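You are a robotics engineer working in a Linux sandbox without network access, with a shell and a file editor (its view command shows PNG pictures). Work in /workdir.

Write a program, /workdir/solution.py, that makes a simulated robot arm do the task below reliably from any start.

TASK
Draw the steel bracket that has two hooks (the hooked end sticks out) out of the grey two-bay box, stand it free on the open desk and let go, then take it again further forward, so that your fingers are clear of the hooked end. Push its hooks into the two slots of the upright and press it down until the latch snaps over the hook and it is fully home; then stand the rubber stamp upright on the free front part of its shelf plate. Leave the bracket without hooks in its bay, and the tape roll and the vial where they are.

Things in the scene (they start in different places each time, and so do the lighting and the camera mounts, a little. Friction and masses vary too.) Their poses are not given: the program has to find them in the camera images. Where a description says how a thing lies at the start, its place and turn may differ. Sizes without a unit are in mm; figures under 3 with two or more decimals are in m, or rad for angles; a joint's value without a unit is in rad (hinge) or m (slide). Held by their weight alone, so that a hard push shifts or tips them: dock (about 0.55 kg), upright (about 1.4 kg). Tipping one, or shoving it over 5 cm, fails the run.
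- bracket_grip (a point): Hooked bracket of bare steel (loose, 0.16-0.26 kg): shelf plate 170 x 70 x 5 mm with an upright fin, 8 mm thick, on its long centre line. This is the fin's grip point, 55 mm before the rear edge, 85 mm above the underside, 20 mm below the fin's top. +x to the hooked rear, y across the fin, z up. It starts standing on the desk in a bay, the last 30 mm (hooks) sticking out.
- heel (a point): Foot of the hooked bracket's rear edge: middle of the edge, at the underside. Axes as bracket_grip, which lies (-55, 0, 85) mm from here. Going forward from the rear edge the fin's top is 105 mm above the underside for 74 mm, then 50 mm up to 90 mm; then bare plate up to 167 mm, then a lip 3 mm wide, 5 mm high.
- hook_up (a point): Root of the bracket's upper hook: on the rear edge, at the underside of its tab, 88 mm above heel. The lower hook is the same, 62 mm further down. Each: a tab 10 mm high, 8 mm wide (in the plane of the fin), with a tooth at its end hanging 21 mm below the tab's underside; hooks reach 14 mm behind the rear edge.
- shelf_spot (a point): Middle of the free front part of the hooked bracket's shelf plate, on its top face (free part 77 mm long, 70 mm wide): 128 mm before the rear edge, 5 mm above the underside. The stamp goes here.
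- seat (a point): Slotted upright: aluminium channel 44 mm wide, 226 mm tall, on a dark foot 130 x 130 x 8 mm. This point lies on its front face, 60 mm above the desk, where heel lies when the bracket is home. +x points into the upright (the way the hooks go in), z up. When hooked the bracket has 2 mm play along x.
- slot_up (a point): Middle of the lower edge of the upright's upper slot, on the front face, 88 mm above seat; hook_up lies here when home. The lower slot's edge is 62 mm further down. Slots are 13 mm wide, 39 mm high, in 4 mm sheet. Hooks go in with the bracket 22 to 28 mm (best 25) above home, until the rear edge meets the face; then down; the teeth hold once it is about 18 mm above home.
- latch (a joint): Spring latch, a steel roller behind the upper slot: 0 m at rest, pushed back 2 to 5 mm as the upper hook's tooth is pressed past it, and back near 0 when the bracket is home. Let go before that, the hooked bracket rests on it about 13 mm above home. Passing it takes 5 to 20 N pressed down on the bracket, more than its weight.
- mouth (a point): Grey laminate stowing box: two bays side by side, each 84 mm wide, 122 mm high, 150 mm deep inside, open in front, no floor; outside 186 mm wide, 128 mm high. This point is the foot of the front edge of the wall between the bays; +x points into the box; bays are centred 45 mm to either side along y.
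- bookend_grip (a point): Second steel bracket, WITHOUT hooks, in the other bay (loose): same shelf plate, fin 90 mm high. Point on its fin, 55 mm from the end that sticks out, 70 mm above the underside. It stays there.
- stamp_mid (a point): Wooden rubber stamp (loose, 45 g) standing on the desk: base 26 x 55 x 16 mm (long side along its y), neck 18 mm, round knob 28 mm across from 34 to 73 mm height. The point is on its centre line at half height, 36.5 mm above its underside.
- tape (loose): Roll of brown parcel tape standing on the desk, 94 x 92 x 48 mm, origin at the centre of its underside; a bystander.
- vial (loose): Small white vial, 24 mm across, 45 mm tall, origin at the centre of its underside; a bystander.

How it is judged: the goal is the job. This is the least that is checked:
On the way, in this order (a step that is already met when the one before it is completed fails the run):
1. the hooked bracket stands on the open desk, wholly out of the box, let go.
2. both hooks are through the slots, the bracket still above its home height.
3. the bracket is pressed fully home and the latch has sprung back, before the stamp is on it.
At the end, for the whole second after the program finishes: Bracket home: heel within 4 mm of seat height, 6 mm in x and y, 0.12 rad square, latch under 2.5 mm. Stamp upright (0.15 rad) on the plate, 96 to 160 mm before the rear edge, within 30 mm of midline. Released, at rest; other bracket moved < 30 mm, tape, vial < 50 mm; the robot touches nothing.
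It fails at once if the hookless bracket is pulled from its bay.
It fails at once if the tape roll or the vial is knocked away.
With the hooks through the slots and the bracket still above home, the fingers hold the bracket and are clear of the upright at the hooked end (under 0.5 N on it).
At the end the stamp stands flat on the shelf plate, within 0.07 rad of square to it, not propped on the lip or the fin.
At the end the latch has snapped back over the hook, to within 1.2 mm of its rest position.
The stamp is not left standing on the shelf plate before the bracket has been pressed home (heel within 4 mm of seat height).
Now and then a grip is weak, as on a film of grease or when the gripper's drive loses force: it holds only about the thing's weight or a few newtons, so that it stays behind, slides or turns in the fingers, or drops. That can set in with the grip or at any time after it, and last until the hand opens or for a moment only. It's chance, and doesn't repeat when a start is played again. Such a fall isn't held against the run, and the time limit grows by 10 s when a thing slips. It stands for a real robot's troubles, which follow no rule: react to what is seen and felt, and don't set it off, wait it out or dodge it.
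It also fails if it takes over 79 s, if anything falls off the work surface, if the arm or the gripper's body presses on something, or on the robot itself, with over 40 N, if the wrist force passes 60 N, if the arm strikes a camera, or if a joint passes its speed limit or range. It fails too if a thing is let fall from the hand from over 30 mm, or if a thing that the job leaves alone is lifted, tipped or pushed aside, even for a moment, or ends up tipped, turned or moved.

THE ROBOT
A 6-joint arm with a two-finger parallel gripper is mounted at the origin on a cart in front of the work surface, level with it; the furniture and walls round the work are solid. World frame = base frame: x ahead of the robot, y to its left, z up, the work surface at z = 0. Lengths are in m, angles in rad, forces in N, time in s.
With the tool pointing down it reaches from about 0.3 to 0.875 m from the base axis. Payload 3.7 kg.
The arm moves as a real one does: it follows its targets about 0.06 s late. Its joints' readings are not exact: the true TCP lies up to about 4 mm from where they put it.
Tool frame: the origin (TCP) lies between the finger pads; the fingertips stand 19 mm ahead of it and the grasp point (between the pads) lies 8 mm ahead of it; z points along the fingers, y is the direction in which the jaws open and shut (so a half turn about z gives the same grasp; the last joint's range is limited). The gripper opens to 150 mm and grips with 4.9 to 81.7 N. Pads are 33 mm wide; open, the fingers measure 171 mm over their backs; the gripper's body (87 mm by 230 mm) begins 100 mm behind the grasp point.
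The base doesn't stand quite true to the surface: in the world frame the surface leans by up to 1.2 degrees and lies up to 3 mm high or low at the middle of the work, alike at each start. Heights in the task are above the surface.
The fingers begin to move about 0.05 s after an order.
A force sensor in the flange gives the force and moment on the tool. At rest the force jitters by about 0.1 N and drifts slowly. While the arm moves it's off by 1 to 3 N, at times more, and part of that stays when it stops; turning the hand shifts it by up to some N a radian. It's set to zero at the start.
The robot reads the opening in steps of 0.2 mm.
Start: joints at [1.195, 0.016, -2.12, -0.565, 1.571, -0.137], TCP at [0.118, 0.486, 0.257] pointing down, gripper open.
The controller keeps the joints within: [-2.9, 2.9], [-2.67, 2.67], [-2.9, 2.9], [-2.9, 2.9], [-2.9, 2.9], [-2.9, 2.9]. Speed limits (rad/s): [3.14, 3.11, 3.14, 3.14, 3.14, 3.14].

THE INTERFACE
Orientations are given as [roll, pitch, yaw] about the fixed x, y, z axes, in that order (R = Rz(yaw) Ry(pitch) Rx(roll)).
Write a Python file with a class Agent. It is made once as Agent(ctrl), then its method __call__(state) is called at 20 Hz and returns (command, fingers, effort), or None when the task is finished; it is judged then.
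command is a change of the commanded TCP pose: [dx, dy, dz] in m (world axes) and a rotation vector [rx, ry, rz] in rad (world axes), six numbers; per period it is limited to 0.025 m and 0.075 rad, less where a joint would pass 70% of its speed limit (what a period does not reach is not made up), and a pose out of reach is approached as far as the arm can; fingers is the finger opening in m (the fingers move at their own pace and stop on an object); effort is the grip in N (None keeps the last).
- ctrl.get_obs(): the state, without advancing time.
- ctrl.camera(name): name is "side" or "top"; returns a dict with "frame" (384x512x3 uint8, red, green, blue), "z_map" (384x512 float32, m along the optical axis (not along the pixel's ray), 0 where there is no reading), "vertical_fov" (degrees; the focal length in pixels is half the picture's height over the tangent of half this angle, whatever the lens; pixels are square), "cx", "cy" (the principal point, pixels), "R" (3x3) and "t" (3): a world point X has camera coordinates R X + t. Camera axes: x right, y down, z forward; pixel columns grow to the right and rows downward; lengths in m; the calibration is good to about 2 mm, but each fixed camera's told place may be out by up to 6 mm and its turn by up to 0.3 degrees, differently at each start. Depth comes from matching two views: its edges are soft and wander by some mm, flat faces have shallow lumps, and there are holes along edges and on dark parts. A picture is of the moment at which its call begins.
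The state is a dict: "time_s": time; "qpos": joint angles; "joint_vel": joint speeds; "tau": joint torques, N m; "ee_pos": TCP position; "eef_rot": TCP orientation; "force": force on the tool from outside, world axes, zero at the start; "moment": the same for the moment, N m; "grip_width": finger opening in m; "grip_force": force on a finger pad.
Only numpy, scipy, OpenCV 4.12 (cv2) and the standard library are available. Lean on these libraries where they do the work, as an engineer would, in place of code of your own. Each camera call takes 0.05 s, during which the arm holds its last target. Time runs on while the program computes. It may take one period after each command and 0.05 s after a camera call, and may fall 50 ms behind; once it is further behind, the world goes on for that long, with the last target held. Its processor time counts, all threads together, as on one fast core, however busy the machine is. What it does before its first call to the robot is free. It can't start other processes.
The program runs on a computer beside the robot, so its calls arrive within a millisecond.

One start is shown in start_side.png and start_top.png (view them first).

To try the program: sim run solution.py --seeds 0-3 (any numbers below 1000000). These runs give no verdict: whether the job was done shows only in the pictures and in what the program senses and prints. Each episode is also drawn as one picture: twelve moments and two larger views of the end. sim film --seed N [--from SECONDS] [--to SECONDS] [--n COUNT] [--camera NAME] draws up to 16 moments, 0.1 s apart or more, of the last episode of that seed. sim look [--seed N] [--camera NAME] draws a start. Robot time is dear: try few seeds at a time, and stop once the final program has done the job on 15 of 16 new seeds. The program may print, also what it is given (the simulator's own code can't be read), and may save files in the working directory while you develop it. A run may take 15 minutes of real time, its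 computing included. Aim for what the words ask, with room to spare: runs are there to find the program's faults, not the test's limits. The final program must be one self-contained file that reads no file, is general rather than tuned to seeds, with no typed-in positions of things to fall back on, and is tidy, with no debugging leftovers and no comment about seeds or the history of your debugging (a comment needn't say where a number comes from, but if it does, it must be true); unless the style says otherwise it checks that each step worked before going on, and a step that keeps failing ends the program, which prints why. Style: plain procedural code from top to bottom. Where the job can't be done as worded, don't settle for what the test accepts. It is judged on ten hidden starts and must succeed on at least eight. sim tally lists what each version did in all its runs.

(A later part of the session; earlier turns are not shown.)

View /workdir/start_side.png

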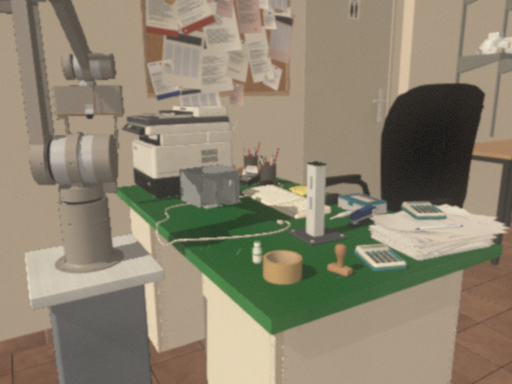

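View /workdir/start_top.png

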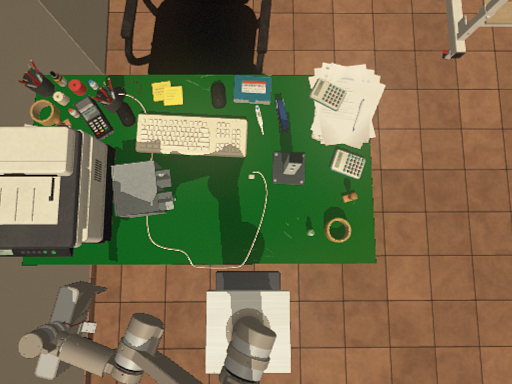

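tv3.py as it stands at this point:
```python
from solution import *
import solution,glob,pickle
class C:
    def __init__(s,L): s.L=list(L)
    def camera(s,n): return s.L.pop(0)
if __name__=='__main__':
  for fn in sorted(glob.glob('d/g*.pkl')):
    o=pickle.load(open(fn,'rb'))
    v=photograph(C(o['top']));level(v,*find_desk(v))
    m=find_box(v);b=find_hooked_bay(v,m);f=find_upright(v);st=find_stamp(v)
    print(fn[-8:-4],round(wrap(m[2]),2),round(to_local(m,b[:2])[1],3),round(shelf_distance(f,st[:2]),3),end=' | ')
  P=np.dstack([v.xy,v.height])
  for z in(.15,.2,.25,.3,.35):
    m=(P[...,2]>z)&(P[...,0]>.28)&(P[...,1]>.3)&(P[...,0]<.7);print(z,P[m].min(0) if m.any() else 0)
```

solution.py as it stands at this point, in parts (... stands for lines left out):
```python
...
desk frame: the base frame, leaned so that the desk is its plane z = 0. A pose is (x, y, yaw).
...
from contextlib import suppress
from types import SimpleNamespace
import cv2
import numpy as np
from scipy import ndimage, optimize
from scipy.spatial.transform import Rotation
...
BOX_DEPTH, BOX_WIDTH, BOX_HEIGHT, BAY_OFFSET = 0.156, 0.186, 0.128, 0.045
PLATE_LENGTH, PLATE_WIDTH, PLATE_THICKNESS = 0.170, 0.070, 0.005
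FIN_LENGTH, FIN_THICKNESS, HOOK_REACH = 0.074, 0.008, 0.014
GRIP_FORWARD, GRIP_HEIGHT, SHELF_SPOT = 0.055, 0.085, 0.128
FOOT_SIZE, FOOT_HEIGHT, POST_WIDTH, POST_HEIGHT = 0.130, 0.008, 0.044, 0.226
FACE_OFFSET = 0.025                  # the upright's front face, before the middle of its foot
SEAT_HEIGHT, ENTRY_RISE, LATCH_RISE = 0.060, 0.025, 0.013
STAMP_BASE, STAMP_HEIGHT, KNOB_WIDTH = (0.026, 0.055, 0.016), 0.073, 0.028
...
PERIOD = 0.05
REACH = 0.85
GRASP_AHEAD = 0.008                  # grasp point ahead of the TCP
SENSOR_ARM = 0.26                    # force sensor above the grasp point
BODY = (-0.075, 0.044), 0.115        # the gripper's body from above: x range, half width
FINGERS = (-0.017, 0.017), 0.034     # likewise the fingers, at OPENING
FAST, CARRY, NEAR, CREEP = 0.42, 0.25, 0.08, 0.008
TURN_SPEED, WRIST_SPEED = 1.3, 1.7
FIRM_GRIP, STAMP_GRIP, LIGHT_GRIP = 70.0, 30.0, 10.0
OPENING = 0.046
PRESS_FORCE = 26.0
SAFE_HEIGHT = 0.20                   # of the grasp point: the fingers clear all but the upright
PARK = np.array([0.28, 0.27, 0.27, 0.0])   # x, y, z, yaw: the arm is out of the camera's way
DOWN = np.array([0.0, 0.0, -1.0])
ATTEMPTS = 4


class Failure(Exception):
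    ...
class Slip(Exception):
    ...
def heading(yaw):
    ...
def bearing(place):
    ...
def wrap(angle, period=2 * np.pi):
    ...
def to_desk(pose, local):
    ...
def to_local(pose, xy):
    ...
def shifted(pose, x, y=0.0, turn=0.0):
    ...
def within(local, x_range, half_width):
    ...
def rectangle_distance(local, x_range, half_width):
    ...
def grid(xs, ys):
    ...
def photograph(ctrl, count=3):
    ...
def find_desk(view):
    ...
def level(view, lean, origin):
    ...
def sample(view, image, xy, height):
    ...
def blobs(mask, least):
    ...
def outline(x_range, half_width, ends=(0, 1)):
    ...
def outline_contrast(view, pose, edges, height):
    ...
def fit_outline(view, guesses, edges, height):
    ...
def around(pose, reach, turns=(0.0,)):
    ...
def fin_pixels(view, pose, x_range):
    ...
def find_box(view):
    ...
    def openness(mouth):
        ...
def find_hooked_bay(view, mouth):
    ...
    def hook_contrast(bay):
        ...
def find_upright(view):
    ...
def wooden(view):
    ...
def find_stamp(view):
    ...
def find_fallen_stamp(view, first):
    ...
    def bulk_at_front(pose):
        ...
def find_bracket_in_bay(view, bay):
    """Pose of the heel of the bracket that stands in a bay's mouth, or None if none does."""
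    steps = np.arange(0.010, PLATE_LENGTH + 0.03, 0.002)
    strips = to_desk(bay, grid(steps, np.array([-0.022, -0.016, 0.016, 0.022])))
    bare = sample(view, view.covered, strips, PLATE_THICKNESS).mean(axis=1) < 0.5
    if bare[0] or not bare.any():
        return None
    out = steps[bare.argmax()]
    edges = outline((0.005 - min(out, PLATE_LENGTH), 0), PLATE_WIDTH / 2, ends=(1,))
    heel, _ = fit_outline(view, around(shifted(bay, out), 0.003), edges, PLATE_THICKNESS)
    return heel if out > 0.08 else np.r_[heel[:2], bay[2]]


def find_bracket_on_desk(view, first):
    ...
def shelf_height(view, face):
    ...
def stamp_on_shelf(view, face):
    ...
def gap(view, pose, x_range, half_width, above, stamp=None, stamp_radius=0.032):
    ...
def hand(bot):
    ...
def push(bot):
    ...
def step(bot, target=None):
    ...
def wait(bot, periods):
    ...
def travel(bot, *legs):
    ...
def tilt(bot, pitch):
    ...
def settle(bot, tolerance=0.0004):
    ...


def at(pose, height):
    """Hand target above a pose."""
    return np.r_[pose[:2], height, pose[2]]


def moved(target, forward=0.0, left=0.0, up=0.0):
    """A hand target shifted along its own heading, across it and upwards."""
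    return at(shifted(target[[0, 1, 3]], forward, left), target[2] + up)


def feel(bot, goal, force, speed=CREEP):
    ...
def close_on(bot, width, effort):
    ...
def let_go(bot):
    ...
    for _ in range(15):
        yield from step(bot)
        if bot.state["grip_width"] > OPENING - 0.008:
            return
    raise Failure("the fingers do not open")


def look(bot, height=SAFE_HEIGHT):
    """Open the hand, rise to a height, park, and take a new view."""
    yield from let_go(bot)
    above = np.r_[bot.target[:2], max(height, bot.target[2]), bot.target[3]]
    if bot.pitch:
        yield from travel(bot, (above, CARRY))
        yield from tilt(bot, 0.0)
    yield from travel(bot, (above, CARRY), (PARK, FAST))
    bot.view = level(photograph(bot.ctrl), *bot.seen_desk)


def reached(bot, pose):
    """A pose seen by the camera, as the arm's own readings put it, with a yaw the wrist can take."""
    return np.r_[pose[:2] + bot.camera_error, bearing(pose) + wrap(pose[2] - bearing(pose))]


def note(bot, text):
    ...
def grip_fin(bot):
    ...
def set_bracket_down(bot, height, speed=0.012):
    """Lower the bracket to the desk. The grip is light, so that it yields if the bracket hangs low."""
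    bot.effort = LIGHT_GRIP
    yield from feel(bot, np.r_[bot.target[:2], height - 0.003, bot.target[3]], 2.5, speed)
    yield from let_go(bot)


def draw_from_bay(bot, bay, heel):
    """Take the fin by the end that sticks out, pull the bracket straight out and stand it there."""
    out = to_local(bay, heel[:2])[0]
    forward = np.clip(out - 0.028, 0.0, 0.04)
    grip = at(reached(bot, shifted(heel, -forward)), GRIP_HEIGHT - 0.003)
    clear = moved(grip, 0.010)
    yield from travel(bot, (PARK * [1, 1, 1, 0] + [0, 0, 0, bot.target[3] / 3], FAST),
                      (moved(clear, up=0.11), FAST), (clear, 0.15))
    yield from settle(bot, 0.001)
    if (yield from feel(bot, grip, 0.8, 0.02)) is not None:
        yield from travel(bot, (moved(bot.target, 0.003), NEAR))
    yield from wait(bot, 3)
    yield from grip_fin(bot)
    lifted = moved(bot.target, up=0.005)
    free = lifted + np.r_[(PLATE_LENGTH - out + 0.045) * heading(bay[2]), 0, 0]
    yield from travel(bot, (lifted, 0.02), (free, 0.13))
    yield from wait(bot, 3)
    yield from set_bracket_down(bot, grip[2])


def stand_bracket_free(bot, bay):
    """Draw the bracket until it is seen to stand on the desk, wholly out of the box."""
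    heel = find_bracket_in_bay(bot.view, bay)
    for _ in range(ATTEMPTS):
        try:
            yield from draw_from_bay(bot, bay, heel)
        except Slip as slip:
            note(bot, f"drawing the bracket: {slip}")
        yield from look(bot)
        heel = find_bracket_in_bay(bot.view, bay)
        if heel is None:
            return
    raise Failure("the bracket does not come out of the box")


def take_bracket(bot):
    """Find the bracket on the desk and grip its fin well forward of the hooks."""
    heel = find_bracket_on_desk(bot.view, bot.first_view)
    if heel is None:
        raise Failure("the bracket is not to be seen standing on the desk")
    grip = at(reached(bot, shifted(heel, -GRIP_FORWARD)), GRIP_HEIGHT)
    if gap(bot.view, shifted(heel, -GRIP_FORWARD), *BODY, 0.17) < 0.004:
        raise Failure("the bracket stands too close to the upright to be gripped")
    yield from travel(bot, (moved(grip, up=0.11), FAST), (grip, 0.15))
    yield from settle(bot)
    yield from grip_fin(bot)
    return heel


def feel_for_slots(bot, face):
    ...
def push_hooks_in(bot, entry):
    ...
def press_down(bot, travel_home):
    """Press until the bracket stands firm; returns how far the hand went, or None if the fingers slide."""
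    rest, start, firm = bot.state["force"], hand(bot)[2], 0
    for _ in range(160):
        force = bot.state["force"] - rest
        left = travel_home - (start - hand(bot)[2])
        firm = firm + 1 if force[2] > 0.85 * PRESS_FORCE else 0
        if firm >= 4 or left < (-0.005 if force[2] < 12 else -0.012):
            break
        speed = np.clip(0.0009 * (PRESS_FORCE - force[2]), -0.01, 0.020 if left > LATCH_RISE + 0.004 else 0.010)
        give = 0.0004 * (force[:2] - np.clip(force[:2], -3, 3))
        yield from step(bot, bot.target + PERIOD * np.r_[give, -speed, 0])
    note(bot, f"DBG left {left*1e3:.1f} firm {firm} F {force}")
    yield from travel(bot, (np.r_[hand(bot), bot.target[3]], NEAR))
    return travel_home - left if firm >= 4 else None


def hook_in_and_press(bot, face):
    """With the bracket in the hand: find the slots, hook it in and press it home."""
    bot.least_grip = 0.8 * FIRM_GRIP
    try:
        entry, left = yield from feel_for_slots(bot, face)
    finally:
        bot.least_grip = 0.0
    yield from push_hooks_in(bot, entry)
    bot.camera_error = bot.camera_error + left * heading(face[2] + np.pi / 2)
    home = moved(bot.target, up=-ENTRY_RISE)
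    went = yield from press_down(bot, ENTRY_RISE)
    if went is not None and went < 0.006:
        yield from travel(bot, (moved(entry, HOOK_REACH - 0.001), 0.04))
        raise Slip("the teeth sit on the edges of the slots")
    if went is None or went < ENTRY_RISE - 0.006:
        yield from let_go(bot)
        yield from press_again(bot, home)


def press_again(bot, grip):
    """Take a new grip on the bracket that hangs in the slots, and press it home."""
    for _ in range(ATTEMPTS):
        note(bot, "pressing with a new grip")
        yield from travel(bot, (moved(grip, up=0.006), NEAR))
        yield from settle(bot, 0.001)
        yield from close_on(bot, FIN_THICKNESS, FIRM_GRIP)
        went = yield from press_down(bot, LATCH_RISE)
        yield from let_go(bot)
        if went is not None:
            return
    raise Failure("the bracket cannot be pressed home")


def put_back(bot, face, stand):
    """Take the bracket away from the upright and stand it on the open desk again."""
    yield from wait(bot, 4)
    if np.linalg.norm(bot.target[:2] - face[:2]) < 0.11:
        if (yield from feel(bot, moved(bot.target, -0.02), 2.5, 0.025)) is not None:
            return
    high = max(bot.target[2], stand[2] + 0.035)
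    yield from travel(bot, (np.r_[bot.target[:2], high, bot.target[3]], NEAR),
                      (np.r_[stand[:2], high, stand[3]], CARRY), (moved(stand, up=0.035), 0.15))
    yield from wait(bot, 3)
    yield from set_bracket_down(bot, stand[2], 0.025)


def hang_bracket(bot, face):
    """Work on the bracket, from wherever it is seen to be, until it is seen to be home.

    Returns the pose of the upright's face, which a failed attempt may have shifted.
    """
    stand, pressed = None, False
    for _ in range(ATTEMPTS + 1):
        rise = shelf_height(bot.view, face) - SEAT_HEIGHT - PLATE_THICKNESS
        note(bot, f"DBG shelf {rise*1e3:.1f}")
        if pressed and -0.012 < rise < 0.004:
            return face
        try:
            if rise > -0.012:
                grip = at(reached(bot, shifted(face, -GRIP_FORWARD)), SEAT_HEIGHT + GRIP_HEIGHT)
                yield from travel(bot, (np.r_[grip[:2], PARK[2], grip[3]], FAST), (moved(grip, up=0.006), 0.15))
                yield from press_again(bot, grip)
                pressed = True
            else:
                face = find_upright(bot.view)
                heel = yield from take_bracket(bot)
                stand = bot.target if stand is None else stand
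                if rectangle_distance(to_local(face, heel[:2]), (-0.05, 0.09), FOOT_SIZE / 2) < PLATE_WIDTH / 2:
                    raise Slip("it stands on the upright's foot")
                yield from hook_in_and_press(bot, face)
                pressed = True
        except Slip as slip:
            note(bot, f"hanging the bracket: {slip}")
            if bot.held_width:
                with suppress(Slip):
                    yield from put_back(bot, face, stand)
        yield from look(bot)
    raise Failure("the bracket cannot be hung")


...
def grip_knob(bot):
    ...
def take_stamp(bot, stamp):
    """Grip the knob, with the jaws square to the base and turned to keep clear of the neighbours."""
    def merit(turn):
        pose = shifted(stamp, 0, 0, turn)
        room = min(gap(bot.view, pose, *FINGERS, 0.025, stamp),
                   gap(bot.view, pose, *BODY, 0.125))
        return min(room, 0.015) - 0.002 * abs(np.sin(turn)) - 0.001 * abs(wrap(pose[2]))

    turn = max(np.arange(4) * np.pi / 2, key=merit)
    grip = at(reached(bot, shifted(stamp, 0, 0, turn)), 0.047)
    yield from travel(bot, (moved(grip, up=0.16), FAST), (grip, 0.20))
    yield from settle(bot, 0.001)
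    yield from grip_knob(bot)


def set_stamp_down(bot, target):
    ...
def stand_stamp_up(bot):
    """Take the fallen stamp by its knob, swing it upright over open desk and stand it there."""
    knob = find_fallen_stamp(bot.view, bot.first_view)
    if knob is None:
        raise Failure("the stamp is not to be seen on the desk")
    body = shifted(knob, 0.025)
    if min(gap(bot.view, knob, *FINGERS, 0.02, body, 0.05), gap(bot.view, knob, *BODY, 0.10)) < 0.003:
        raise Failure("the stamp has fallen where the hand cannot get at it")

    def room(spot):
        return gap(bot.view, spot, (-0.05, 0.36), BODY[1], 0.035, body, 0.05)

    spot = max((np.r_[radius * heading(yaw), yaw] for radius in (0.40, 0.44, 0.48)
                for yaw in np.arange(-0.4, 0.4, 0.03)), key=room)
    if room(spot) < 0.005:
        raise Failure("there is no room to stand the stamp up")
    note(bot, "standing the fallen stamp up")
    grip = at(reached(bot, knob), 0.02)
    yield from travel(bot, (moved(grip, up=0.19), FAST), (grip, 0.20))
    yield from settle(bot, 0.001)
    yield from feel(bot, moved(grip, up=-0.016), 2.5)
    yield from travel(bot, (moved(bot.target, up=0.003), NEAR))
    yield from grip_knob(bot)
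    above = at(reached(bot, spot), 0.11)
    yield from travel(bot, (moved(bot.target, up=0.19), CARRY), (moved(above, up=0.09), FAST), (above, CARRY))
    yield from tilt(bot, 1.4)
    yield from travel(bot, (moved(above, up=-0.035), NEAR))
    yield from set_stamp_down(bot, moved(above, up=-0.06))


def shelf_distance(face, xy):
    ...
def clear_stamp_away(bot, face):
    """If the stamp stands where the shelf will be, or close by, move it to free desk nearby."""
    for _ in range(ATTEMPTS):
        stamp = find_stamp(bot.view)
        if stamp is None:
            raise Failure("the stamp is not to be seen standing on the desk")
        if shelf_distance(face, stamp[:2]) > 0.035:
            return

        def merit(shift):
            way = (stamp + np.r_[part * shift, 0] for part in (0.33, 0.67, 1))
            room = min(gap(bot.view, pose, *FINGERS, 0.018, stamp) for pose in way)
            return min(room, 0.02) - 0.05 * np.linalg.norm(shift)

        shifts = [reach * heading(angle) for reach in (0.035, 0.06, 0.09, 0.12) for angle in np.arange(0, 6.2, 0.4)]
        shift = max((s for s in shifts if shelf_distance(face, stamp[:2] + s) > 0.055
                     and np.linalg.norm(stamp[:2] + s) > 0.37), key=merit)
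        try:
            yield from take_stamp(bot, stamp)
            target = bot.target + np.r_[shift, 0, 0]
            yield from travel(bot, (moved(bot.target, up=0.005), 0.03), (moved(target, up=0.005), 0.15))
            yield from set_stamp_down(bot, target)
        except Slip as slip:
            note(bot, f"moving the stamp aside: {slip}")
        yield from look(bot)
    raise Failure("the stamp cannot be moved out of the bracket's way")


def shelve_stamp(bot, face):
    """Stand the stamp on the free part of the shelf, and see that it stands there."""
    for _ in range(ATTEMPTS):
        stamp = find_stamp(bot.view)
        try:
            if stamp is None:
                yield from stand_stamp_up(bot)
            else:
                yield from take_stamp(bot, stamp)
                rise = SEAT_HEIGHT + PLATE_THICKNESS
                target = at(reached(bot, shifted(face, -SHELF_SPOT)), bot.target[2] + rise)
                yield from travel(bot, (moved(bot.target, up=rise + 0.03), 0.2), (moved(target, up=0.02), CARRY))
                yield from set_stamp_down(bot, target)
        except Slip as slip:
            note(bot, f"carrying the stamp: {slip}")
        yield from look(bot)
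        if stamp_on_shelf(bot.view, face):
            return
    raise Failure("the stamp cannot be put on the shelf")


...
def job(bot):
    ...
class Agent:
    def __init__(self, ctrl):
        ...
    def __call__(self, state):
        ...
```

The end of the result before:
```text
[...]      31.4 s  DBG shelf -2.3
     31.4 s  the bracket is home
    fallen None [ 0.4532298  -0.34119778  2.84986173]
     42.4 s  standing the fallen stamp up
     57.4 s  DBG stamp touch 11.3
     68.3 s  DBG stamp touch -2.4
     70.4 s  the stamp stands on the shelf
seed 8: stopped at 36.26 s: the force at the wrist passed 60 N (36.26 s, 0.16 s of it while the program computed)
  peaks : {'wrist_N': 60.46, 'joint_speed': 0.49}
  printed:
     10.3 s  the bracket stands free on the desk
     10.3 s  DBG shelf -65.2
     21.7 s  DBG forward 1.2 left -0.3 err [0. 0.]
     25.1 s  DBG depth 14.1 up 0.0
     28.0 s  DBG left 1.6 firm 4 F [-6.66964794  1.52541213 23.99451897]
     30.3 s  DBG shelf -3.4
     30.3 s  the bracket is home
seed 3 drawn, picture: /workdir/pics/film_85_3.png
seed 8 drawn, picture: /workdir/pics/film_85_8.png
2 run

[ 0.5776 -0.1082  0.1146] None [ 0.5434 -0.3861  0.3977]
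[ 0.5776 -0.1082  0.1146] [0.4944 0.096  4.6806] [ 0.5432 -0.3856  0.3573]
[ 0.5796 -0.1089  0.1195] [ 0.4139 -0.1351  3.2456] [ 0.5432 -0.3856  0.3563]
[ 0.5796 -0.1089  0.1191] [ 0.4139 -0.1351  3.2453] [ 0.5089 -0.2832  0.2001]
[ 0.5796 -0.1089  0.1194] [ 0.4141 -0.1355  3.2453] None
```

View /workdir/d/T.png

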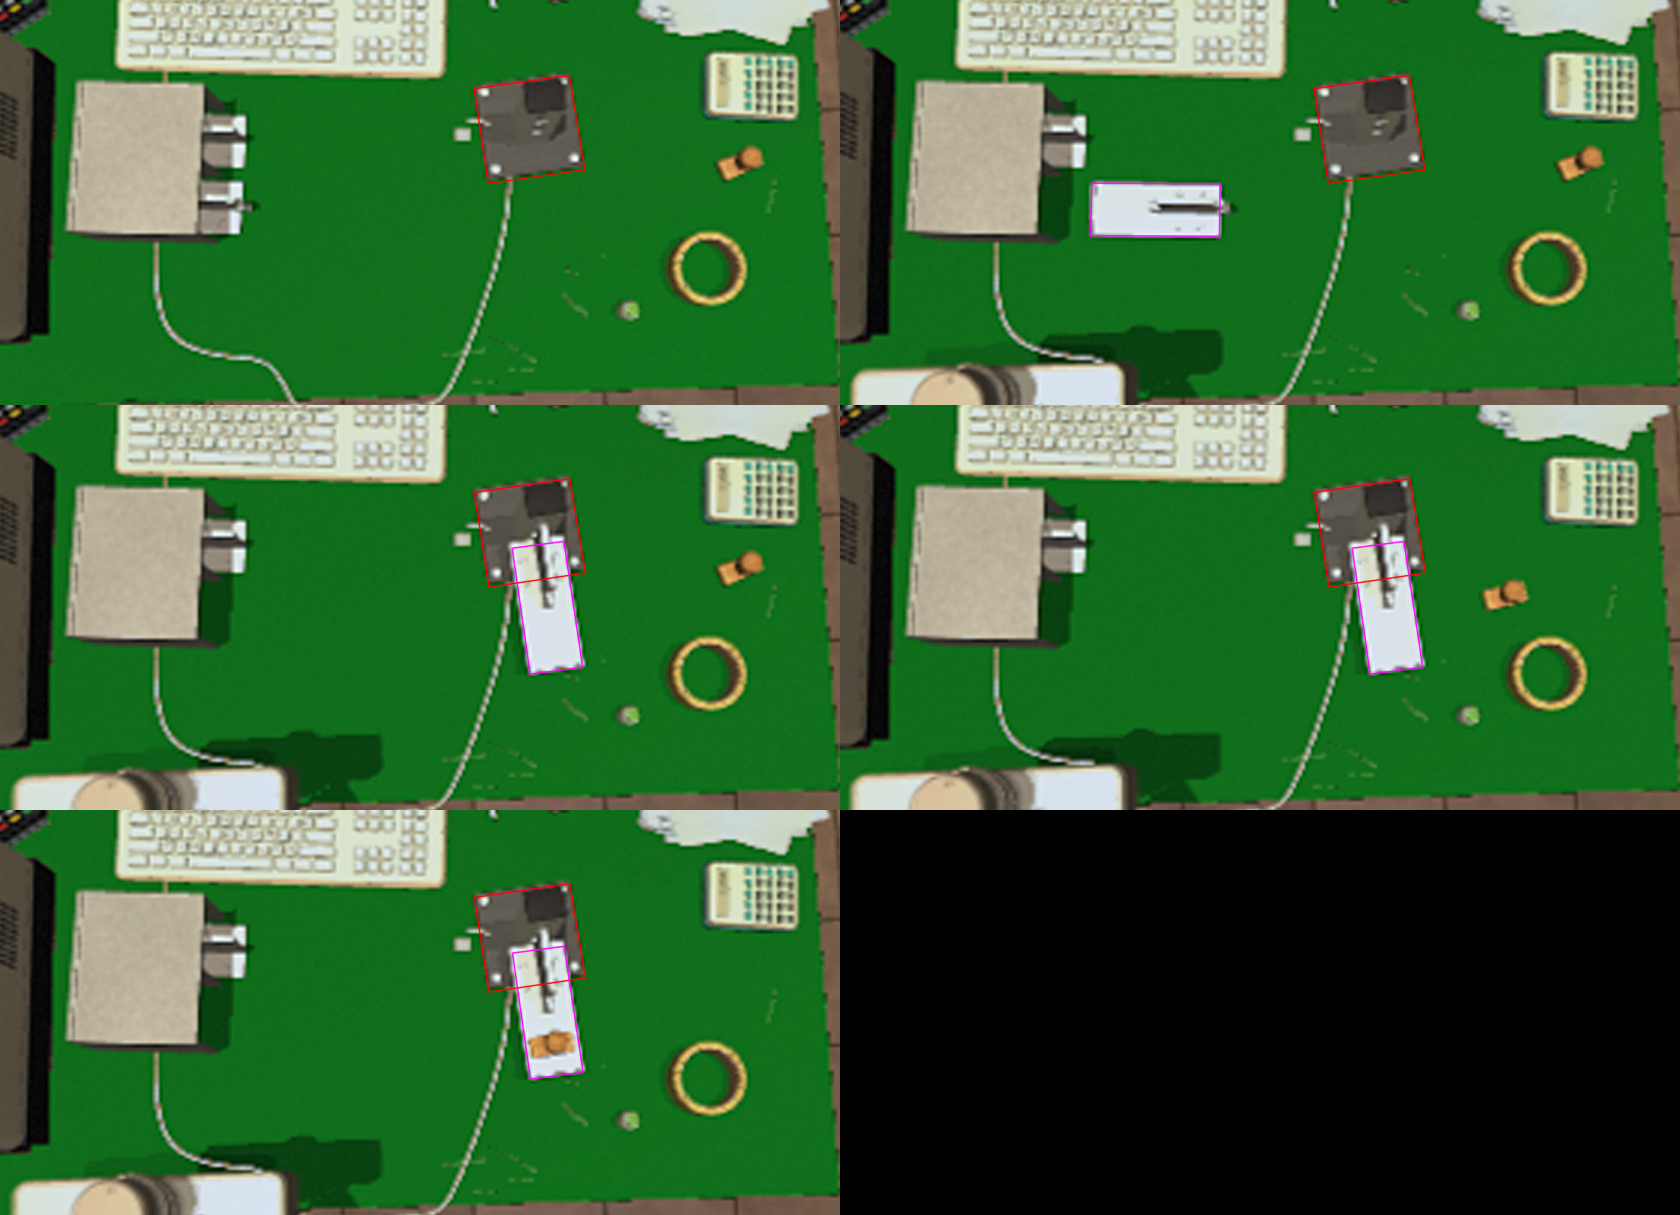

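```bash
cd /workdir; python3 - <<'E'
import re
s=open('p_vis.py').read()
a=s.index("    steps = np.arange(0.010");b=s.index("    edges = outline((0.005 - min")
s=s[:a]+'''    steps = np.arange(0.010, PLATE_LENGTH + 0.05, 0.002)
    strips = to_desk(bay, grid(steps, np.array([-0.022, -0.016, 0.016, 0.022])))
    plate = sample(view, view.covered, strips, PLATE_THICKNESS).mean(axis=1) > 0.5
    begins = plate.argmax()
    if not plate.any() or steps[begins] > 0.025:
        return None
    out = steps[begins + plate[begins:].argmin()]
'''+s[b:]
s=s.replace("that stands in a bay's mouth, or None if none does","that stands in or just before a bay, or None")
open('p_vis.py','w').write(s)

s=open('p_mot.py').read()
s=re.sub(r'.*note\(bot, f"DBG.*\n','',s)
s=s.replace('''(PARK * [1, 1, 1, 0] + [0, 0, 0, bot.target[3] / 3], FAST),
                      (moved(clear''','''(PARK, FAST), (moved(clear''')
s=s.replace('''    grip = at(reached(bot, shifted(heel, -forward)), GRIP_HEIGHT - 0.003)
    clear = moved(grip, 0.010)
''','''    pull = PLATE_LENGTH - out + 0.045
    if out < 0.07 and gap(bot.view, shifted(heel, pull - forward), *BODY, 0.17) < 0.025:
        pull /= 2       # the hand would come near the upright: finish with a grip further forward
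    grip = at(reached(bot, shifted(heel, -forward)), GRIP_HEIGHT - 0.003)
    clear = moved(grip, 0.010)   # go down well clear of the box's roof, then feel inwards
''')
s=s.replace("np.r_[(PLATE_LENGTH - out + 0.045) * heading(bay[2]), 0, 0]","np.r_[pull * heading(bay[2]), 0, 0]")
s=s.replace("bearing(pose) + wrap(pose[2] - bearing(pose))]","bearing(pose) + turn]").replace('''the wrist can take."""
''','''the wrist can take."""
    turn = np.clip(wrap(pose[2] - bearing(pose)), -WRIST_RANGE, WRIST_RANGE)
''')
s=s.replace('''def look(bot, height=SAFE_HEIGHT):
    """Open the hand, rise to a height, park, and take a new view."""''','''def look(bot):
    """Open the hand, rise, park, and take a new view."""''').replace("max(height, bot.target[2]), bot.target[3]]","SAFE_HEIGHT, bot.target[3]]")
s=s.replace("(moved(grip, up=0.16), FAST), (grip, 0.20)","(over(grip), FAST), (grip, 0.20)").replace("(moved(grip, up=0.19), FAST), (grip, 0.20)","(over(grip), FAST), (grip, 0.20)")
s=s.replace("(moved(bot.target, up=0.19), CARRY), (moved(above, up=0.09), FAST), (above, CARRY)","(over(bot.target), CARRY), (over(above), FAST), (above, CARRY)")
s=s.replace("(np.r_[grip[:2], PARK[2], grip[3]], FAST)","(over(grip), FAST)")
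s=s.replace("(moved(grip, up=0.11), FAST), (grip, 0.15))","(over(grip), FAST), (grip, 0.20))")
s=s.replace('''    above = np.r_[bot.target[:2], SAFE_HEIGHT, bot.target[3]]
    if bot.pitch:
        yield from travel(bot, (above, CARRY))
        yield from tilt(bot, 0.0)
    yield from travel(bot, (above, CARRY), (PARK, FAST))''','''    if bot.pitch:
        yield from travel(bot, (over(bot.target), CARRY))
        yield from tilt(bot, 0.0)
    yield from travel(bot, (over(bot.target), CARRY), (PARK, FAST))''')
s=s.replace('''def moved(''','''def over(target, height=SAFE_HEIGHT):
    """A hand target at another height."""
    return np.r_[target[:2], height, target[3]]


def moved(''')
s=s.replace("np.r_[bot.target[:2], height - 0.003, bot.target[3]]","over(bot.target, height - 0.003)")
s=s.replace('''(np.r_[bot.target[:2], high, bot.target[3]], NEAR),
                      (np.r_[stand[:2], high, stand[3]], CARRY), (moved(stand, up=0.035), 0.15))''','''(over(bot.target, high), NEAR), (over(stand, high), CARRY),
                      (moved(stand, up=0.035), 0.15))''')
s=s.replace("moved(bot.target, -0.02), 2.5, 0.025)) is not None:\n            return","moved(bot.target, -0.02), 1.5, 0.025)) is not None:\n            return          # it is caught in the slots, and is left hanging there")
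s=s.replace('''                if rectangle_distance(to_local(face, heel[:2]), (-0.05, 0.09), FOOT_SIZE / 2) < PLATE_WIDTH / 2:
                    raise Slip("it stands on the upright's foot")''','''                from_foot = np.linalg.norm(heel[:2] - to_desk(face, (FACE_OFFSET, 0)))
                if from_foot < 0.11 and np.linalg.norm(bot.target[:2] - stand[:2]) > 0.03:
                    raise Slip("it has fallen on the upright's foot, and may stand askew")''')
a=s.index("                yield from take_stamp(bot, stamp)\n                rise");b=s.index("        except Slip as slip:\n            note(bot, f\"carrying")
s=s[:a]+"                yield from carry_stamp_to_shelf(bot, stamp, face)\n"+s[b:]
s=s.replace('''def shelve_stamp(''','''def carry_stamp_to_shelf(bot, stamp, face):
    """Lift the stamp over its neighbours, come in from the side, clear of the fin, and set it down."""
    yield from take_stamp(bot, stamp)
    rise = SEAT_HEIGHT + PLATE_THICKNESS
    target = at(reached(bot, shifted(face, -SHELF_SPOT)), bot.target[2] + rise)
    beside = moved(target, -0.01, np.clip(to_local(face, stamp[:2])[1], -0.07, 0.07), 0.03)
    yield from travel(bot, (moved(bot.target, up=rise + 0.03), 0.2), (beside, CARRY),
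                      (moved(target, up=0.02), CARRY))
    yield from set_stamp_down(bot, target)


def shelve_stamp(''')
s=s.replace('''    went = yield from press_down(bot, ENTRY_RISE)
''','''    note(bot, "the hooks are through the slots")
    went = yield from press_down(bot, ENTRY_RISE)
''')
s=s.replace('''    yield from travel(bot, (np.r_[hand(bot), bot.target[3]], NEAR))
    return travel_home - left if firm >= 4 else None''','''    went = start - hand(bot)[2]
    note(bot, f"pressed down {1000 * went:.1f} mm, ending with {force[2]:.0f} N")
    yield from travel(bot, (np.r_[hand(bot), bot.target[3]], NEAR))
    return went if firm >= 4 else None''')
s=s.replace('''    for _ in range(ATTEMPTS):
        stamp = find_stamp(bot.view)
        try:''','''    for _ in range(ATTEMPTS):
        stamp = find_stamp(bot.view)
        try:''')
open('p_mot.py','w').write(s)
s=open('p_head.py').read()
s=s.replace("SAFE_HEIGHT = 0.20                   # of the grasp point: the fingers clear all but the upright","SAFE_HEIGHT = 0.25                   # of the grasp point: the fingers clear the upright")
s=s.replace("TURN_SPEED, WRIST_SPEED = 1.3, 1.7","TURN_SPEED, WRIST_SPEED, WRIST_RANGE = 1.3, 1.7, 2.7").replace("(m, s, N)","(m, rad, s, N)")
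open('p_head.py','w').write(s)
E
cat p_head.py p_vis.py p_mot.py > solution.py
python3 - <<'E'
from solution import *
import glob,pickle
from tv3 import C
o=[]
for fn in sorted(glob.glob('d/g*.pkl')):
    v=photograph(C(pickle.load(open(fn,'rb'))['top']));level(v,*find_desk(v))
    b=find_hooked_bay(v,find_box(v));h=find_bracket_in_bay(v,b);f=find_upright(v);out=to_local(b,h[:2])[0];e=shifted(h,.215-out)
    assert find_stamp(v) is not None and .028<out<.036
    o.append((round(gap(v,shifted(e,-.004),*BODY,.17),3),round(rectangle_distance(to_local(f,to_desk(e,[(0,-.035),(0,0),(0,.035)])),(-.04,.09),.065).min(),3),fn))
print(*sorted(o)[:8],sep='\n');print(*sorted(o,key=lambda r:r[1])[:4],sep='\n')
E
sed -n '/moving and feeling/,$p' solution.py
```

```text
(np.float64(0.012), np.float64(0.027), 'd/g_1799218103730.pkl')
(np.float64(0.041), np.float64(0.061), 'd/g52.pkl')
(np.float64(0.044), np.float64(0.055), 'd/g35.pkl')
(np.float64(0.055), np.float64(0.067), 'd/g1.pkl')
(np.float64(0.074), np.float64(0.068), 'd/g_1799218102920.pkl')
(np.float64(0.074), np.float64(0.071), 'd/g27.pkl')
(np.float64(0.079), np.float64(0.07), 'd/g20.pkl')
(np.float64(0.082), np.float64(0.104), 'd/g44.pkl')
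(np.float64(0.012), np.float64(0.027), 'd/g_1799218103730.pkl')
(np.float64(0.044), np.float64(0.055), 'd/g35.pkl')
(np.float64(0.041), np.float64(0.061), 'd/g52.pkl')
(np.float64(0.055), np.float64(0.067), 'd/g1.pkl')
# ---------------------------------------------------------------- moving and feeling

def hand(bot):
    """Measured place of the grasp point."""
    return (bot.state["ee_pos"] + bot.turn.apply([0, 0, GRASP_AHEAD]) - bot.origin) @ bot.lean


def push(bot):
    """Force on the fingers. Its level part is taken from the moment, which is far less noisy."""
    moment = bot.state["moment"]
    return np.array([moment[1] / -SENSOR_ARM, moment[0] / SENSOR_ARM, bot.state["force"][2]])


def step(bot, target=None):
    """Command the grasp point to a target (x, y, z, yaw) for one period, and watch the grip."""
    if target is not None:
        bot.target = np.array(target, dtype=float)
    turn = Rotation.from_matrix(bot.lean) * Rotation.from_euler("xyz", [np.pi, bot.pitch, bot.target[3]])
    place = bot.origin + bot.lean @ bot.target[:3] - turn.apply([0, 0, GRASP_AHEAD])
    command = np.r_[place - bot.place, (turn * bot.turn.inv()).as_rotvec()]
    bot.place, bot.turn = place, turn
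    yield command, bot.opening, bot.effort
    if bot.held_width and bot.state["grip_width"] < 0.6 * bot.held_width:
        bot.held_width = None
        raise Slip("the fingers closed on nothing")
    if bot.state["grip_force"] < bot.least_grip:
        raise Slip(f"the grip sagged to {bot.state['grip_force']:.0f} N")


def wait(bot, periods):
    for _ in range(periods):
        yield from step(bot)


def travel(bot, *legs):
    """Go through (target, speed) legs without stopping, with rounded corners."""
    path = [bot.target]
    for target, speed in legs:
        start = path[-1]
        turn = target[3] - start[3]
        duration = max(np.linalg.norm(target[:3] - start[:3]) / speed, abs(turn) / TURN_SPEED,
                       abs(turn - bearing(target) + bearing(start)) / WRIST_SPEED)
        path.extend(np.linspace(start, target, int(duration / PERIOD) + 2)[1:])
    padded = np.pad(path, ((2, 3), (0, 0)), mode="edge")
    for target in ndimage.uniform_filter1d(padded, 6, axis=0, mode="nearest")[1:]:
        yield from step(bot, target)


def tilt(bot, pitch):
    """Swing the hand about the grasp point; at a pitch of 0 it points straight at the desk."""
    count = int(abs(pitch - bot.pitch) / 0.6 / PERIOD) + 2
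    for bot.pitch in bot.pitch + (pitch - bot.pitch) * (1 - np.cos(np.linspace(0, np.pi, count))) / 2:
        yield from step(bot)


def settle(bot, tolerance=0.0004):
    """Wait for the arm to stop, and make up what it has fallen short of its commands."""
    yield from wait(bot, 3)
    for _ in range(20):
        error = bot.lean @ (bot.target[:3] - hand(bot))
        twist = (bot.turn * Rotation.from_euler("xyz", bot.state["eef_rot"]).inv()).as_rotvec()
        if abs(bot.state["joint_vel"]).max() < 0.02:
            if np.linalg.norm(error) < tolerance and np.linalg.norm(twist) < 0.003:
                return
            bot.place = bot.place - 0.4 * error
            bot.turn = Rotation.from_rotvec(-0.4 * twist) * bot.turn
        yield from step(bot)


def at(pose, height):
    """Hand target above a pose."""
    return np.r_[pose[:2], height, pose[2]]


def over(target, height=SAFE_HEIGHT):
    """A hand target at another height."""
    return np.r_[target[:2], height, target[3]]


def moved(target, forward=0.0, left=0.0, up=0.0):
    """A hand target shifted along its own heading, across it and upwards."""
    return at(shifted(target[[0, 1, 3]], forward, left), target[2] + up)


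def feel(bot, goal, force, speed=CREEP):
    """Creep towards a goal until something pushes back; returns where (as a target), or None."""
    start = bot.target
    distance = np.linalg.norm(goal[:3] - start[:3])
    direction = (goal[:3] - start[:3]) / distance
    count = int(distance / speed / PERIOD) + 1
    readings = [push(bot)]
    for i in range(1, count + 3):
        yield from step(bot, start + (goal - start) * min(i / count, 1))
        if (np.median(readings[-12:], axis=0) - push(bot)) @ direction > force:
            touch = np.r_[hand(bot), start[3]]
            yield from step(bot, touch - np.r_[0.0004 * direction, 0])
            return touch
        readings.append(push(bot))
    return None


def close_on(bot, width, effort):
    """Close the fingers and check that they hold something of this width."""
    bot.opening, bot.effort = 0.0, effort
    for _ in range(16):
        yield from step(bot)
        if bot.state["grip_force"] > 0.8 * effort:
            break
    yield from wait(bot, 1)
    if abs(bot.state["grip_width"] - width) > 0.3 * width:
        raise Slip(f"gripped {1000 * bot.state['grip_width']:.0f} mm, not {1000 * width:.0f} mm")
    bot.held_width = width


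def let_go(bot):
    bot.held_width, bot.opening = None, OPENING
    for _ in range(15):
        yield from step(bot)
        if bot.state["grip_width"] > OPENING - 0.008:
            return
    raise Failure("the fingers do not open")


def look(bot):
    """Open the hand, rise, park, and take a new view."""
    yield from let_go(bot)
    if bot.pitch:
        yield from travel(bot, (over(bot.target), CARRY))
        yield from tilt(bot, 0.0)
    yield from travel(bot, (over(bot.target), CARRY), (PARK, FAST))
    bot.view = level(photograph(bot.ctrl), *bot.seen_desk)


def reached(bot, pose):
    """A pose seen by the camera, as the arm's own readings put it, with a yaw the wrist can take."""
    turn = np.clip(wrap(pose[2] - bearing(pose)), -WRIST_RANGE, WRIST_RANGE)
    return np.r_[pose[:2] + bot.camera_error, bearing(pose) + turn]


def note(bot, text):
    print(f"{bot.state['time_s']:5.1f} s  {text}")


# ---------------------------------------------------------------- the bracket

def grip_fin(bot):
    """Close slowly round the fin, centre the hand on it when one pad touches, and grip it."""
    bot.effort, rest = LIGHT_GRIP, push(bot)
    left = heading(bot.target[3] + np.pi / 2)
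    for bot.opening in np.arange(0.034, FIN_THICKNESS, -0.002):
        yield from step(bot)
        side = (push(bot) - rest)[:2] @ left
        if bot.state["grip_force"] > 0.03 and abs(side) > 0.1:
            bot.opening = bot.state["grip_width"]
            offset = np.sign(side) * (bot.opening - FIN_THICKNESS) / 2
            bot.camera_error = bot.camera_error + offset * left
            yield from travel(bot, (moved(bot.target, left=offset), NEAR))
            break
    yield from close_on(bot, FIN_THICKNESS, FIRM_GRIP)


def set_bracket_down(bot, height, speed=0.012):
    """Lower the bracket to the desk. The grip is light, so that it yields if the bracket hangs low."""
    bot.effort = LIGHT_GRIP
    yield from feel(bot, over(bot.target, height - 0.003), 2.5, speed)
    yield from let_go(bot)


def draw_from_bay(bot, bay, heel):
    """Take the fin by the end that sticks out, pull the bracket straight out and stand it there."""
    out = to_local(bay, heel[:2])[0]
    forward = np.clip(out - 0.028, 0.0, 0.04)
    pull = PLATE_LENGTH - out + 0.045
    if out < 0.07 and gap(bot.view, shifted(heel, pull - forward), *BODY, 0.17) < 0.025:
        pull /= 2       # the hand would come near the upright: finish with a grip further forward
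    grip = at(reached(bot, shifted(heel, -forward)), GRIP_HEIGHT - 0.003)
    clear = moved(grip, 0.010)   # go down well clear of the box's roof, then feel inwards
    yield from travel(bot, (PARK, FAST), (moved(clear, up=0.11), FAST), (clear, 0.15))
    yield from settle(bot, 0.001)
    if (yield from feel(bot, grip, 0.8, 0.02)) is not None:
        yield from travel(bot, (moved(bot.target, 0.003), NEAR))
    yield from wait(bot, 3)
    yield from grip_fin(bot)
    lifted = moved(bot.target, up=0.005)
    free = lifted + np.r_[pull * heading(bay[2]), 0, 0]
    yield from travel(bot, (lifted, 0.02), (free, 0.13))
    yield from wait(bot, 3)
    yield from set_bracket_down(bot, grip[2])


def stand_bracket_free(bot, bay):
    """Draw the bracket until it is seen to stand on the desk, wholly out of the box."""
    heel = find_bracket_in_bay(bot.view, bay)
    for _ in range(ATTEMPTS):
        try:
            yield from draw_from_bay(bot, bay, heel)
        except Slip as slip:
            note(bot, f"drawing the bracket: {slip}")
        yield from look(bot)
        heel = find_bracket_in_bay(bot.view, bay)
        if heel is None:
            return
    raise Failure("the bracket does not come out of the box")


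def take_bracket(bot):
    """Find the bracket on the desk and grip its fin well forward of the hooks."""
    heel = find_bracket_on_desk(bot.view, bot.first_view)
    if heel is None:
        raise Failure("the bracket is not to be seen standing on the desk")
    grip = at(reached(bot, shifted(heel, -GRIP_FORWARD)), GRIP_HEIGHT)
    if gap(bot.view, shifted(heel, -GRIP_FORWARD), *BODY, 0.17) < 0.004:
        raise Failure("the bracket stands too close to the upright to be gripped")
    yield from travel(bot, (over(grip), FAST), (grip, 0.20))
    yield from settle(bot)
    yield from grip_fin(bot)
    return heel


def feel_for_slots(bot, face):
    """Carry the bracket to the upright and touch its front and its side with the hooks.

    Returns the hand target that has the hooks' tips in the mouths of the slots, and how far
    to the left of where they were seen the slots have been felt.
    """
    seen = reached(bot, shifted(face, -GRIP_FORWARD - HOOK_REACH))
    entry = at(seen, GRIP_HEIGHT + SEAT_HEIGHT + ENTRY_RISE)
    side = np.sign(to_local(seen, bot.target[:2])[1])
    # The front is touched on the solid strip beside the slots, well above the stamp's height.
    ready = moved(entry, -0.023, side * 0.012, 0.011)
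    yield from travel(bot, (moved(bot.target, up=0.015), NEAR),
                      (moved(ready, -0.02, side * 0.09), CARRY), (moved(ready, -0.012), CARRY), (ready, NEAR))
    yield from settle(bot, 0.001)
    front = yield from feel(bot, moved(ready, 0.044), 0.7, 0.012)
    if front is None:
        raise Slip("the hooks did not meet the upright's front")

    back = moved(front, -0.012)
    beside = moved(front, -0.004, side * 0.030)
    yield from travel(bot, (back, NEAR), (moved(back, left=side * 0.030), 0.12), (beside, NEAR))
    yield from settle(bot, 0.001)
    if (yield from feel(bot, moved(beside, 0.010), 0.8, 0.02)) is not None:
        raise Slip("the hooks do not pass beside the upright")
    yield from wait(bot, 2)
    flank = yield from feel(bot, moved(bot.target, left=-side * 0.034), 0.7, 0.012)
    if flank is None:
        raise Slip("the hooks did not meet the upright's side")

    forward = to_local(seen, front[:2])[0]
    left = to_local(seen, flank[:2])[1] - side * (POST_WIDTH + FIN_THICKNESS) / 2
    entry = moved(entry, forward, left)
    yield from travel(bot, (moved(flank, -0.015, side * 0.004), 0.05), (moved(entry, -0.008), NEAR))
    return entry, left


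def push_hooks_in(bot, entry):
    """Push the hooks through the slots until the rear edge meets the face."""
    for up in (0.0, 0.004):
        start = moved(entry, -0.003, up=up)
        yield from travel(bot, (start, 0.04))
        yield from settle(bot)
        touch = yield from feel(bot, moved(start, HOOK_REACH + 0.007), 1.2, 0.012)
        depth = np.inf if touch is None else to_local(entry[[0, 1, 3]], touch[:2])[0]
        if HOOK_REACH / 2 < depth < HOOK_REACH + 0.003:
            yield from travel(bot, (moved(touch, -0.0008), 0.04))
            return
        yield from travel(bot, (start, 0.04))
    raise Slip("the hooks do not go into the slots")


def press_down(bot, travel_home):
    """Press until the bracket stands firm; returns how far the hand went, or None if the fingers slide."""
    rest, start, firm = bot.state["force"], hand(bot)[2], 0
    for _ in range(160):
        force = bot.state["force"] - rest
        left = travel_home - (start - hand(bot)[2])
        firm = firm + 1 if force[2] > 0.85 * PRESS_FORCE else 0
        if firm >= 4 or left < (-0.005 if force[2] < 12 else -0.012):
            break
        speed = np.clip(0.0009 * (PRESS_FORCE - force[2]), -0.01, 0.020 if left > LATCH_RISE + 0.004 else 0.010)
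        give = 0.0004 * (force[:2] - np.clip(force[:2], -3, 3))
        yield from step(bot, bot.target + PERIOD * np.r_[give, -speed, 0])
    went = start - hand(bot)[2]
    note(bot, f"pressed down {1000 * went:.1f} mm, ending with {force[2]:.0f} N")
    yield from travel(bot, (np.r_[hand(bot), bot.target[3]], NEAR))
    return went if firm >= 4 else None


def hook_in_and_press(bot, face):
    """With the bracket in the hand: find the slots, hook it in and press it home."""
    bot.least_grip = 0.8 * FIRM_GRIP
    try:
        entry, left = yield from feel_for_slots(bot, face)
    finally:
        bot.least_grip = 0.0
    yield from push_hooks_in(bot, entry)
    bot.camera_error = bot.camera_error + left * heading(face[2] + np.pi / 2)
    home = moved(bot.target, up=-ENTRY_RISE)
    note(bot, "the hooks are through the slots")
    went = yield from press_down(bot, ENTRY_RISE)
    if went is not None and went < 0.006:
        yield from travel(bot, (moved(entry, HOOK_REACH - 0.001), 0.04))
        raise Slip("the teeth sit on the edges of the slots")
    if went is None or went < ENTRY_RISE - 0.006:
        yield from let_go(bot)
        yield from press_again(bot, home)


def press_again(bot, grip):
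    """Take a new grip on the bracket that hangs in the slots, and press it home."""
    for _ in range(ATTEMPTS):
        note(bot, "pressing with a new grip")
        yield from travel(bot, (moved(grip, up=0.006), NEAR))
        yield from settle(bot, 0.001)
        yield from close_on(bot, FIN_THICKNESS, FIRM_GRIP)
        went = yield from press_down(bot, LATCH_RISE)
        yield from let_go(bot)
        if went is not None:
            return
    raise Failure("the bracket cannot be pressed home")


def put_back(bot, face, stand):
    """Take the bracket away from the upright and stand it on the open desk again."""
    yield from wait(bot, 4)
    if np.linalg.norm(bot.target[:2] - face[:2]) < 0.11:
        if (yield from feel(bot, moved(bot.target, -0.02), 1.5, 0.025)) is not None:
            return          # it is caught in the slots, and is left hanging there
    high = max(bot.target[2], stand[2] + 0.035)
    yield from travel(bot, (over(bot.target, high), NEAR), (over(stand, high), CARRY),
                      (moved(stand, up=0.035), 0.15))
    yield from wait(bot, 3)
    yield from set_bracket_down(bot, stand[2], 0.025)


def hang_bracket(bot, face):
    """Work on the bracket, from wherever it is seen to be, until it is seen to be home.

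    Returns the pose of the upright's face, which a failed attempt may have shifted.
    """
    stand, pressed = None, False
    for _ in range(ATTEMPTS + 1):
        rise = shelf_height(bot.view, face) - SEAT_HEIGHT - PLATE_THICKNESS
        if pressed and -0.012 < rise < 0.004:
            return face
        try:
            if rise > -0.012:
                grip = at(reached(bot, shifted(face, -GRIP_FORWARD)), SEAT_HEIGHT + GRIP_HEIGHT)
                yield from travel(bot, (over(grip), FAST), (moved(grip, up=0.006), 0.15))
                yield from press_again(bot, grip)
                pressed = True
            else:
                face = find_upright(bot.view)
                heel = yield from take_bracket(bot)
                stand = bot.target if stand is None else stand
                from_foot = np.linalg.norm(heel[:2] - to_desk(face, (FACE_OFFSET, 0)))
                if from_foot < 0.11 and np.linalg.norm(bot.target[:2] - stand[:2]) > 0.03:
                    raise Slip("it has fallen on the upright's foot, and may stand askew")
                yield from hook_in_and_press(bot, face)
                pressed = True
        except Slip as slip:
            note(bot, f"hanging the bracket: {slip}")
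            if bot.held_width:
                with suppress(Slip):
                    yield from put_back(bot, face, stand)
        yield from look(bot)
    raise Failure("the bracket cannot be hung")


# ---------------------------------------------------------------- the stamp

def grip_knob(bot):
    bot.effort = LIGHT_GRIP
    for bot.opening in np.arange(0.038, KNOB_WIDTH - 0.004, -0.002):
        yield from step(bot)
    yield from close_on(bot, KNOB_WIDTH, STAMP_GRIP)


def take_stamp(bot, stamp):
    """Grip the knob, with the jaws square to the base and turned to keep clear of the neighbours."""
    def merit(turn):
        pose = shifted(stamp, 0, 0, turn)
        room = min(gap(bot.view, pose, *FINGERS, 0.025, stamp),
                   gap(bot.view, pose, *BODY, 0.125))
        return min(room, 0.015) - 0.002 * abs(np.sin(turn)) - 0.001 * abs(wrap(pose[2]))

    turn = max(np.arange(4) * np.pi / 2, key=merit)
    grip = at(reached(bot, shifted(stamp, 0, 0, turn)), 0.047)
    yield from travel(bot, (over(grip), FAST), (grip, 0.20))
    yield from settle(bot, 0.001)
    yield from grip_knob(bot)


def set_stamp_down(bot, target):
    """Lower the stamp until it stands, which must be at about the target's height, and let go."""
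    yield from settle(bot, 0.001)
    touch = yield from feel(bot, moved(target, up=-0.009), 1.3, 0.012)
    if touch is None:
        raise Slip("nothing was felt under the stamp")
    yield from let_go(bot)


def stand_stamp_up(bot):
    """Take the fallen stamp by its knob, swing it upright over open desk and stand it there."""
    knob = find_fallen_stamp(bot.view, bot.first_view)
    if knob is None:
        raise Failure("the stamp is not to be seen on the desk")
    body = shifted(knob, 0.025)
    if min(gap(bot.view, knob, *FINGERS, 0.02, body, 0.05), gap(bot.view, knob, *BODY, 0.10)) < 0.003:
        raise Failure("the stamp has fallen where the hand cannot get at it")

    def room(spot):
        return gap(bot.view, spot, (-0.05, 0.36), BODY[1], 0.035, body, 0.05)

    spot = max((np.r_[radius * heading(yaw), yaw] for radius in (0.40, 0.44, 0.48)
                for yaw in np.arange(-0.4, 0.4, 0.03)), key=room)
    if room(spot) < 0.005:
        raise Failure("there is no room to stand the stamp up")
    note(bot, "standing the fallen stamp up")
    grip = at(reached(bot, knob), 0.02)
    yield from travel(bot, (over(grip), FAST), (grip, 0.20))
    yield from settle(bot, 0.001)
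    yield from feel(bot, moved(grip, up=-0.016), 2.5)
    yield from travel(bot, (moved(bot.target, up=0.003), NEAR))
    yield from grip_knob(bot)
    above = at(reached(bot, spot), 0.11)
    yield from travel(bot, (over(bot.target), CARRY), (over(above), FAST), (above, CARRY))
    yield from tilt(bot, 1.4)
    yield from travel(bot, (moved(above, up=-0.035), NEAR))
    yield from set_stamp_down(bot, moved(above, up=-0.06))


def shelf_distance(face, xy):
    return rectangle_distance(to_local(face, xy), (-PLATE_LENGTH, 0), PLATE_WIDTH / 2)


def clear_stamp_away(bot, face):
    """If the stamp stands where the shelf will be, or close by, move it to free desk nearby."""
    for _ in range(ATTEMPTS):
        stamp = find_stamp(bot.view)
        if stamp is None:
            raise Failure("the stamp is not to be seen standing on the desk")
        if shelf_distance(face, stamp[:2]) > 0.035:
            return

        def merit(shift):
            way = (stamp + np.r_[part * shift, 0] for part in (0.33, 0.67, 1))
            room = min(gap(bot.view, pose, *FINGERS, 0.018, stamp) for pose in way)
            return min(room, 0.02) - 0.05 * np.linalg.norm(shift)

        shifts = [reach * heading(angle) for reach in (0.035, 0.06, 0.09, 0.12) for angle in np.arange(0, 6.2, 0.4)]
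        shift = max((s for s in shifts if shelf_distance(face, stamp[:2] + s) > 0.055
                     and np.linalg.norm(stamp[:2] + s) > 0.37), key=merit)
        try:
            yield from take_stamp(bot, stamp)
            target = bot.target + np.r_[shift, 0, 0]
            yield from travel(bot, (moved(bot.target, up=0.005), 0.03), (moved(target, up=0.005), 0.15))
            yield from set_stamp_down(bot, target)
        except Slip as slip:
            note(bot, f"moving the stamp aside: {slip}")
        yield from look(bot)
    raise Failure("the stamp cannot be moved out of the bracket's way")


def carry_stamp_to_shelf(bot, stamp, face):
    """Lift the stamp over its neighbours, come in from the side, clear of the fin, and set it down."""
    yield from take_stamp(bot, stamp)
    rise = SEAT_HEIGHT + PLATE_THICKNESS
    target = at(reached(bot, shifted(face, -SHELF_SPOT)), bot.target[2] + rise)
    beside = moved(target, -0.01, np.clip(to_local(face, stamp[:2])[1], -0.07, 0.07), 0.03)
    yield from travel(bot, (moved(bot.target, up=rise + 0.03), 0.2), (beside, CARRY),
                      (moved(target, up=0.02), CARRY))
    yield from set_stamp_down(bot, target)


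def shelve_stamp(bot, face):
    """Stand the stamp on the free part of the shelf, and see that it stands there."""
    for _ in range(ATTEMPTS):
        stamp = find_stamp(bot.view)
        try:
            if stamp is None:
                yield from stand_stamp_up(bot)
            else:
                yield from carry_stamp_to_shelf(bot, stamp, face)
        except Slip as slip:
            note(bot, f"carrying the stamp: {slip}")
        yield from look(bot)
        if stamp_on_shelf(bot.view, face):
            return
    raise Failure("the stamp cannot be put on the shelf")


# ---------------------------------------------------------------- the job

def job(bot):
    view = photograph(bot.ctrl)
    bot.seen_desk = find_desk(view)
    bot.view = bot.first_view = level(view, *bot.seen_desk)
    bay = find_hooked_bay(view, find_box(view))
    face = find_upright(view)

    # The camera's height is less certain than the desk's, which is within 3 mm of the base's.
    bot.lean, origin = bot.seen_desk
    middle = (origin + bot.lean @ np.r_[(bay[:2] + face[:2]) / 2, 0])[2]
    bot.origin = origin + (middle - np.clip(middle, -0.003, 0.003)) * DOWN
    bot.place, bot.turn = bot.state["ee_pos"], Rotation.from_euler("xyz", bot.state["eef_rot"])
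    bot.target = np.r_[hand(bot), bot.state["eef_rot"][2]]

    yield from stand_bracket_free(bot, bay)
    note(bot, "the bracket stands free on the desk")
    yield from clear_stamp_away(bot, face)
    face = yield from hang_bracket(bot, face)
    note(bot, "the bracket is home")
    yield from shelve_stamp(bot, face)
    note(bot, "the stamp stands on the shelf")


class Agent:
    def __init__(self, ctrl):
        self.bot = SimpleNamespace(ctrl=ctrl, opening=OPENING, effort=LIGHT_GRIP, held_width=None,
                                   least_grip=0.0, pitch=0.0, camera_error=np.zeros(2))
        self.commands = job(self.bot)

    def __call__(self, state):
        self.bot.state = state
        try:
            return next(self.commands, None)
        except Failure as failure:
            note(self.bot, f"giving up: {failure}")
            return None
```

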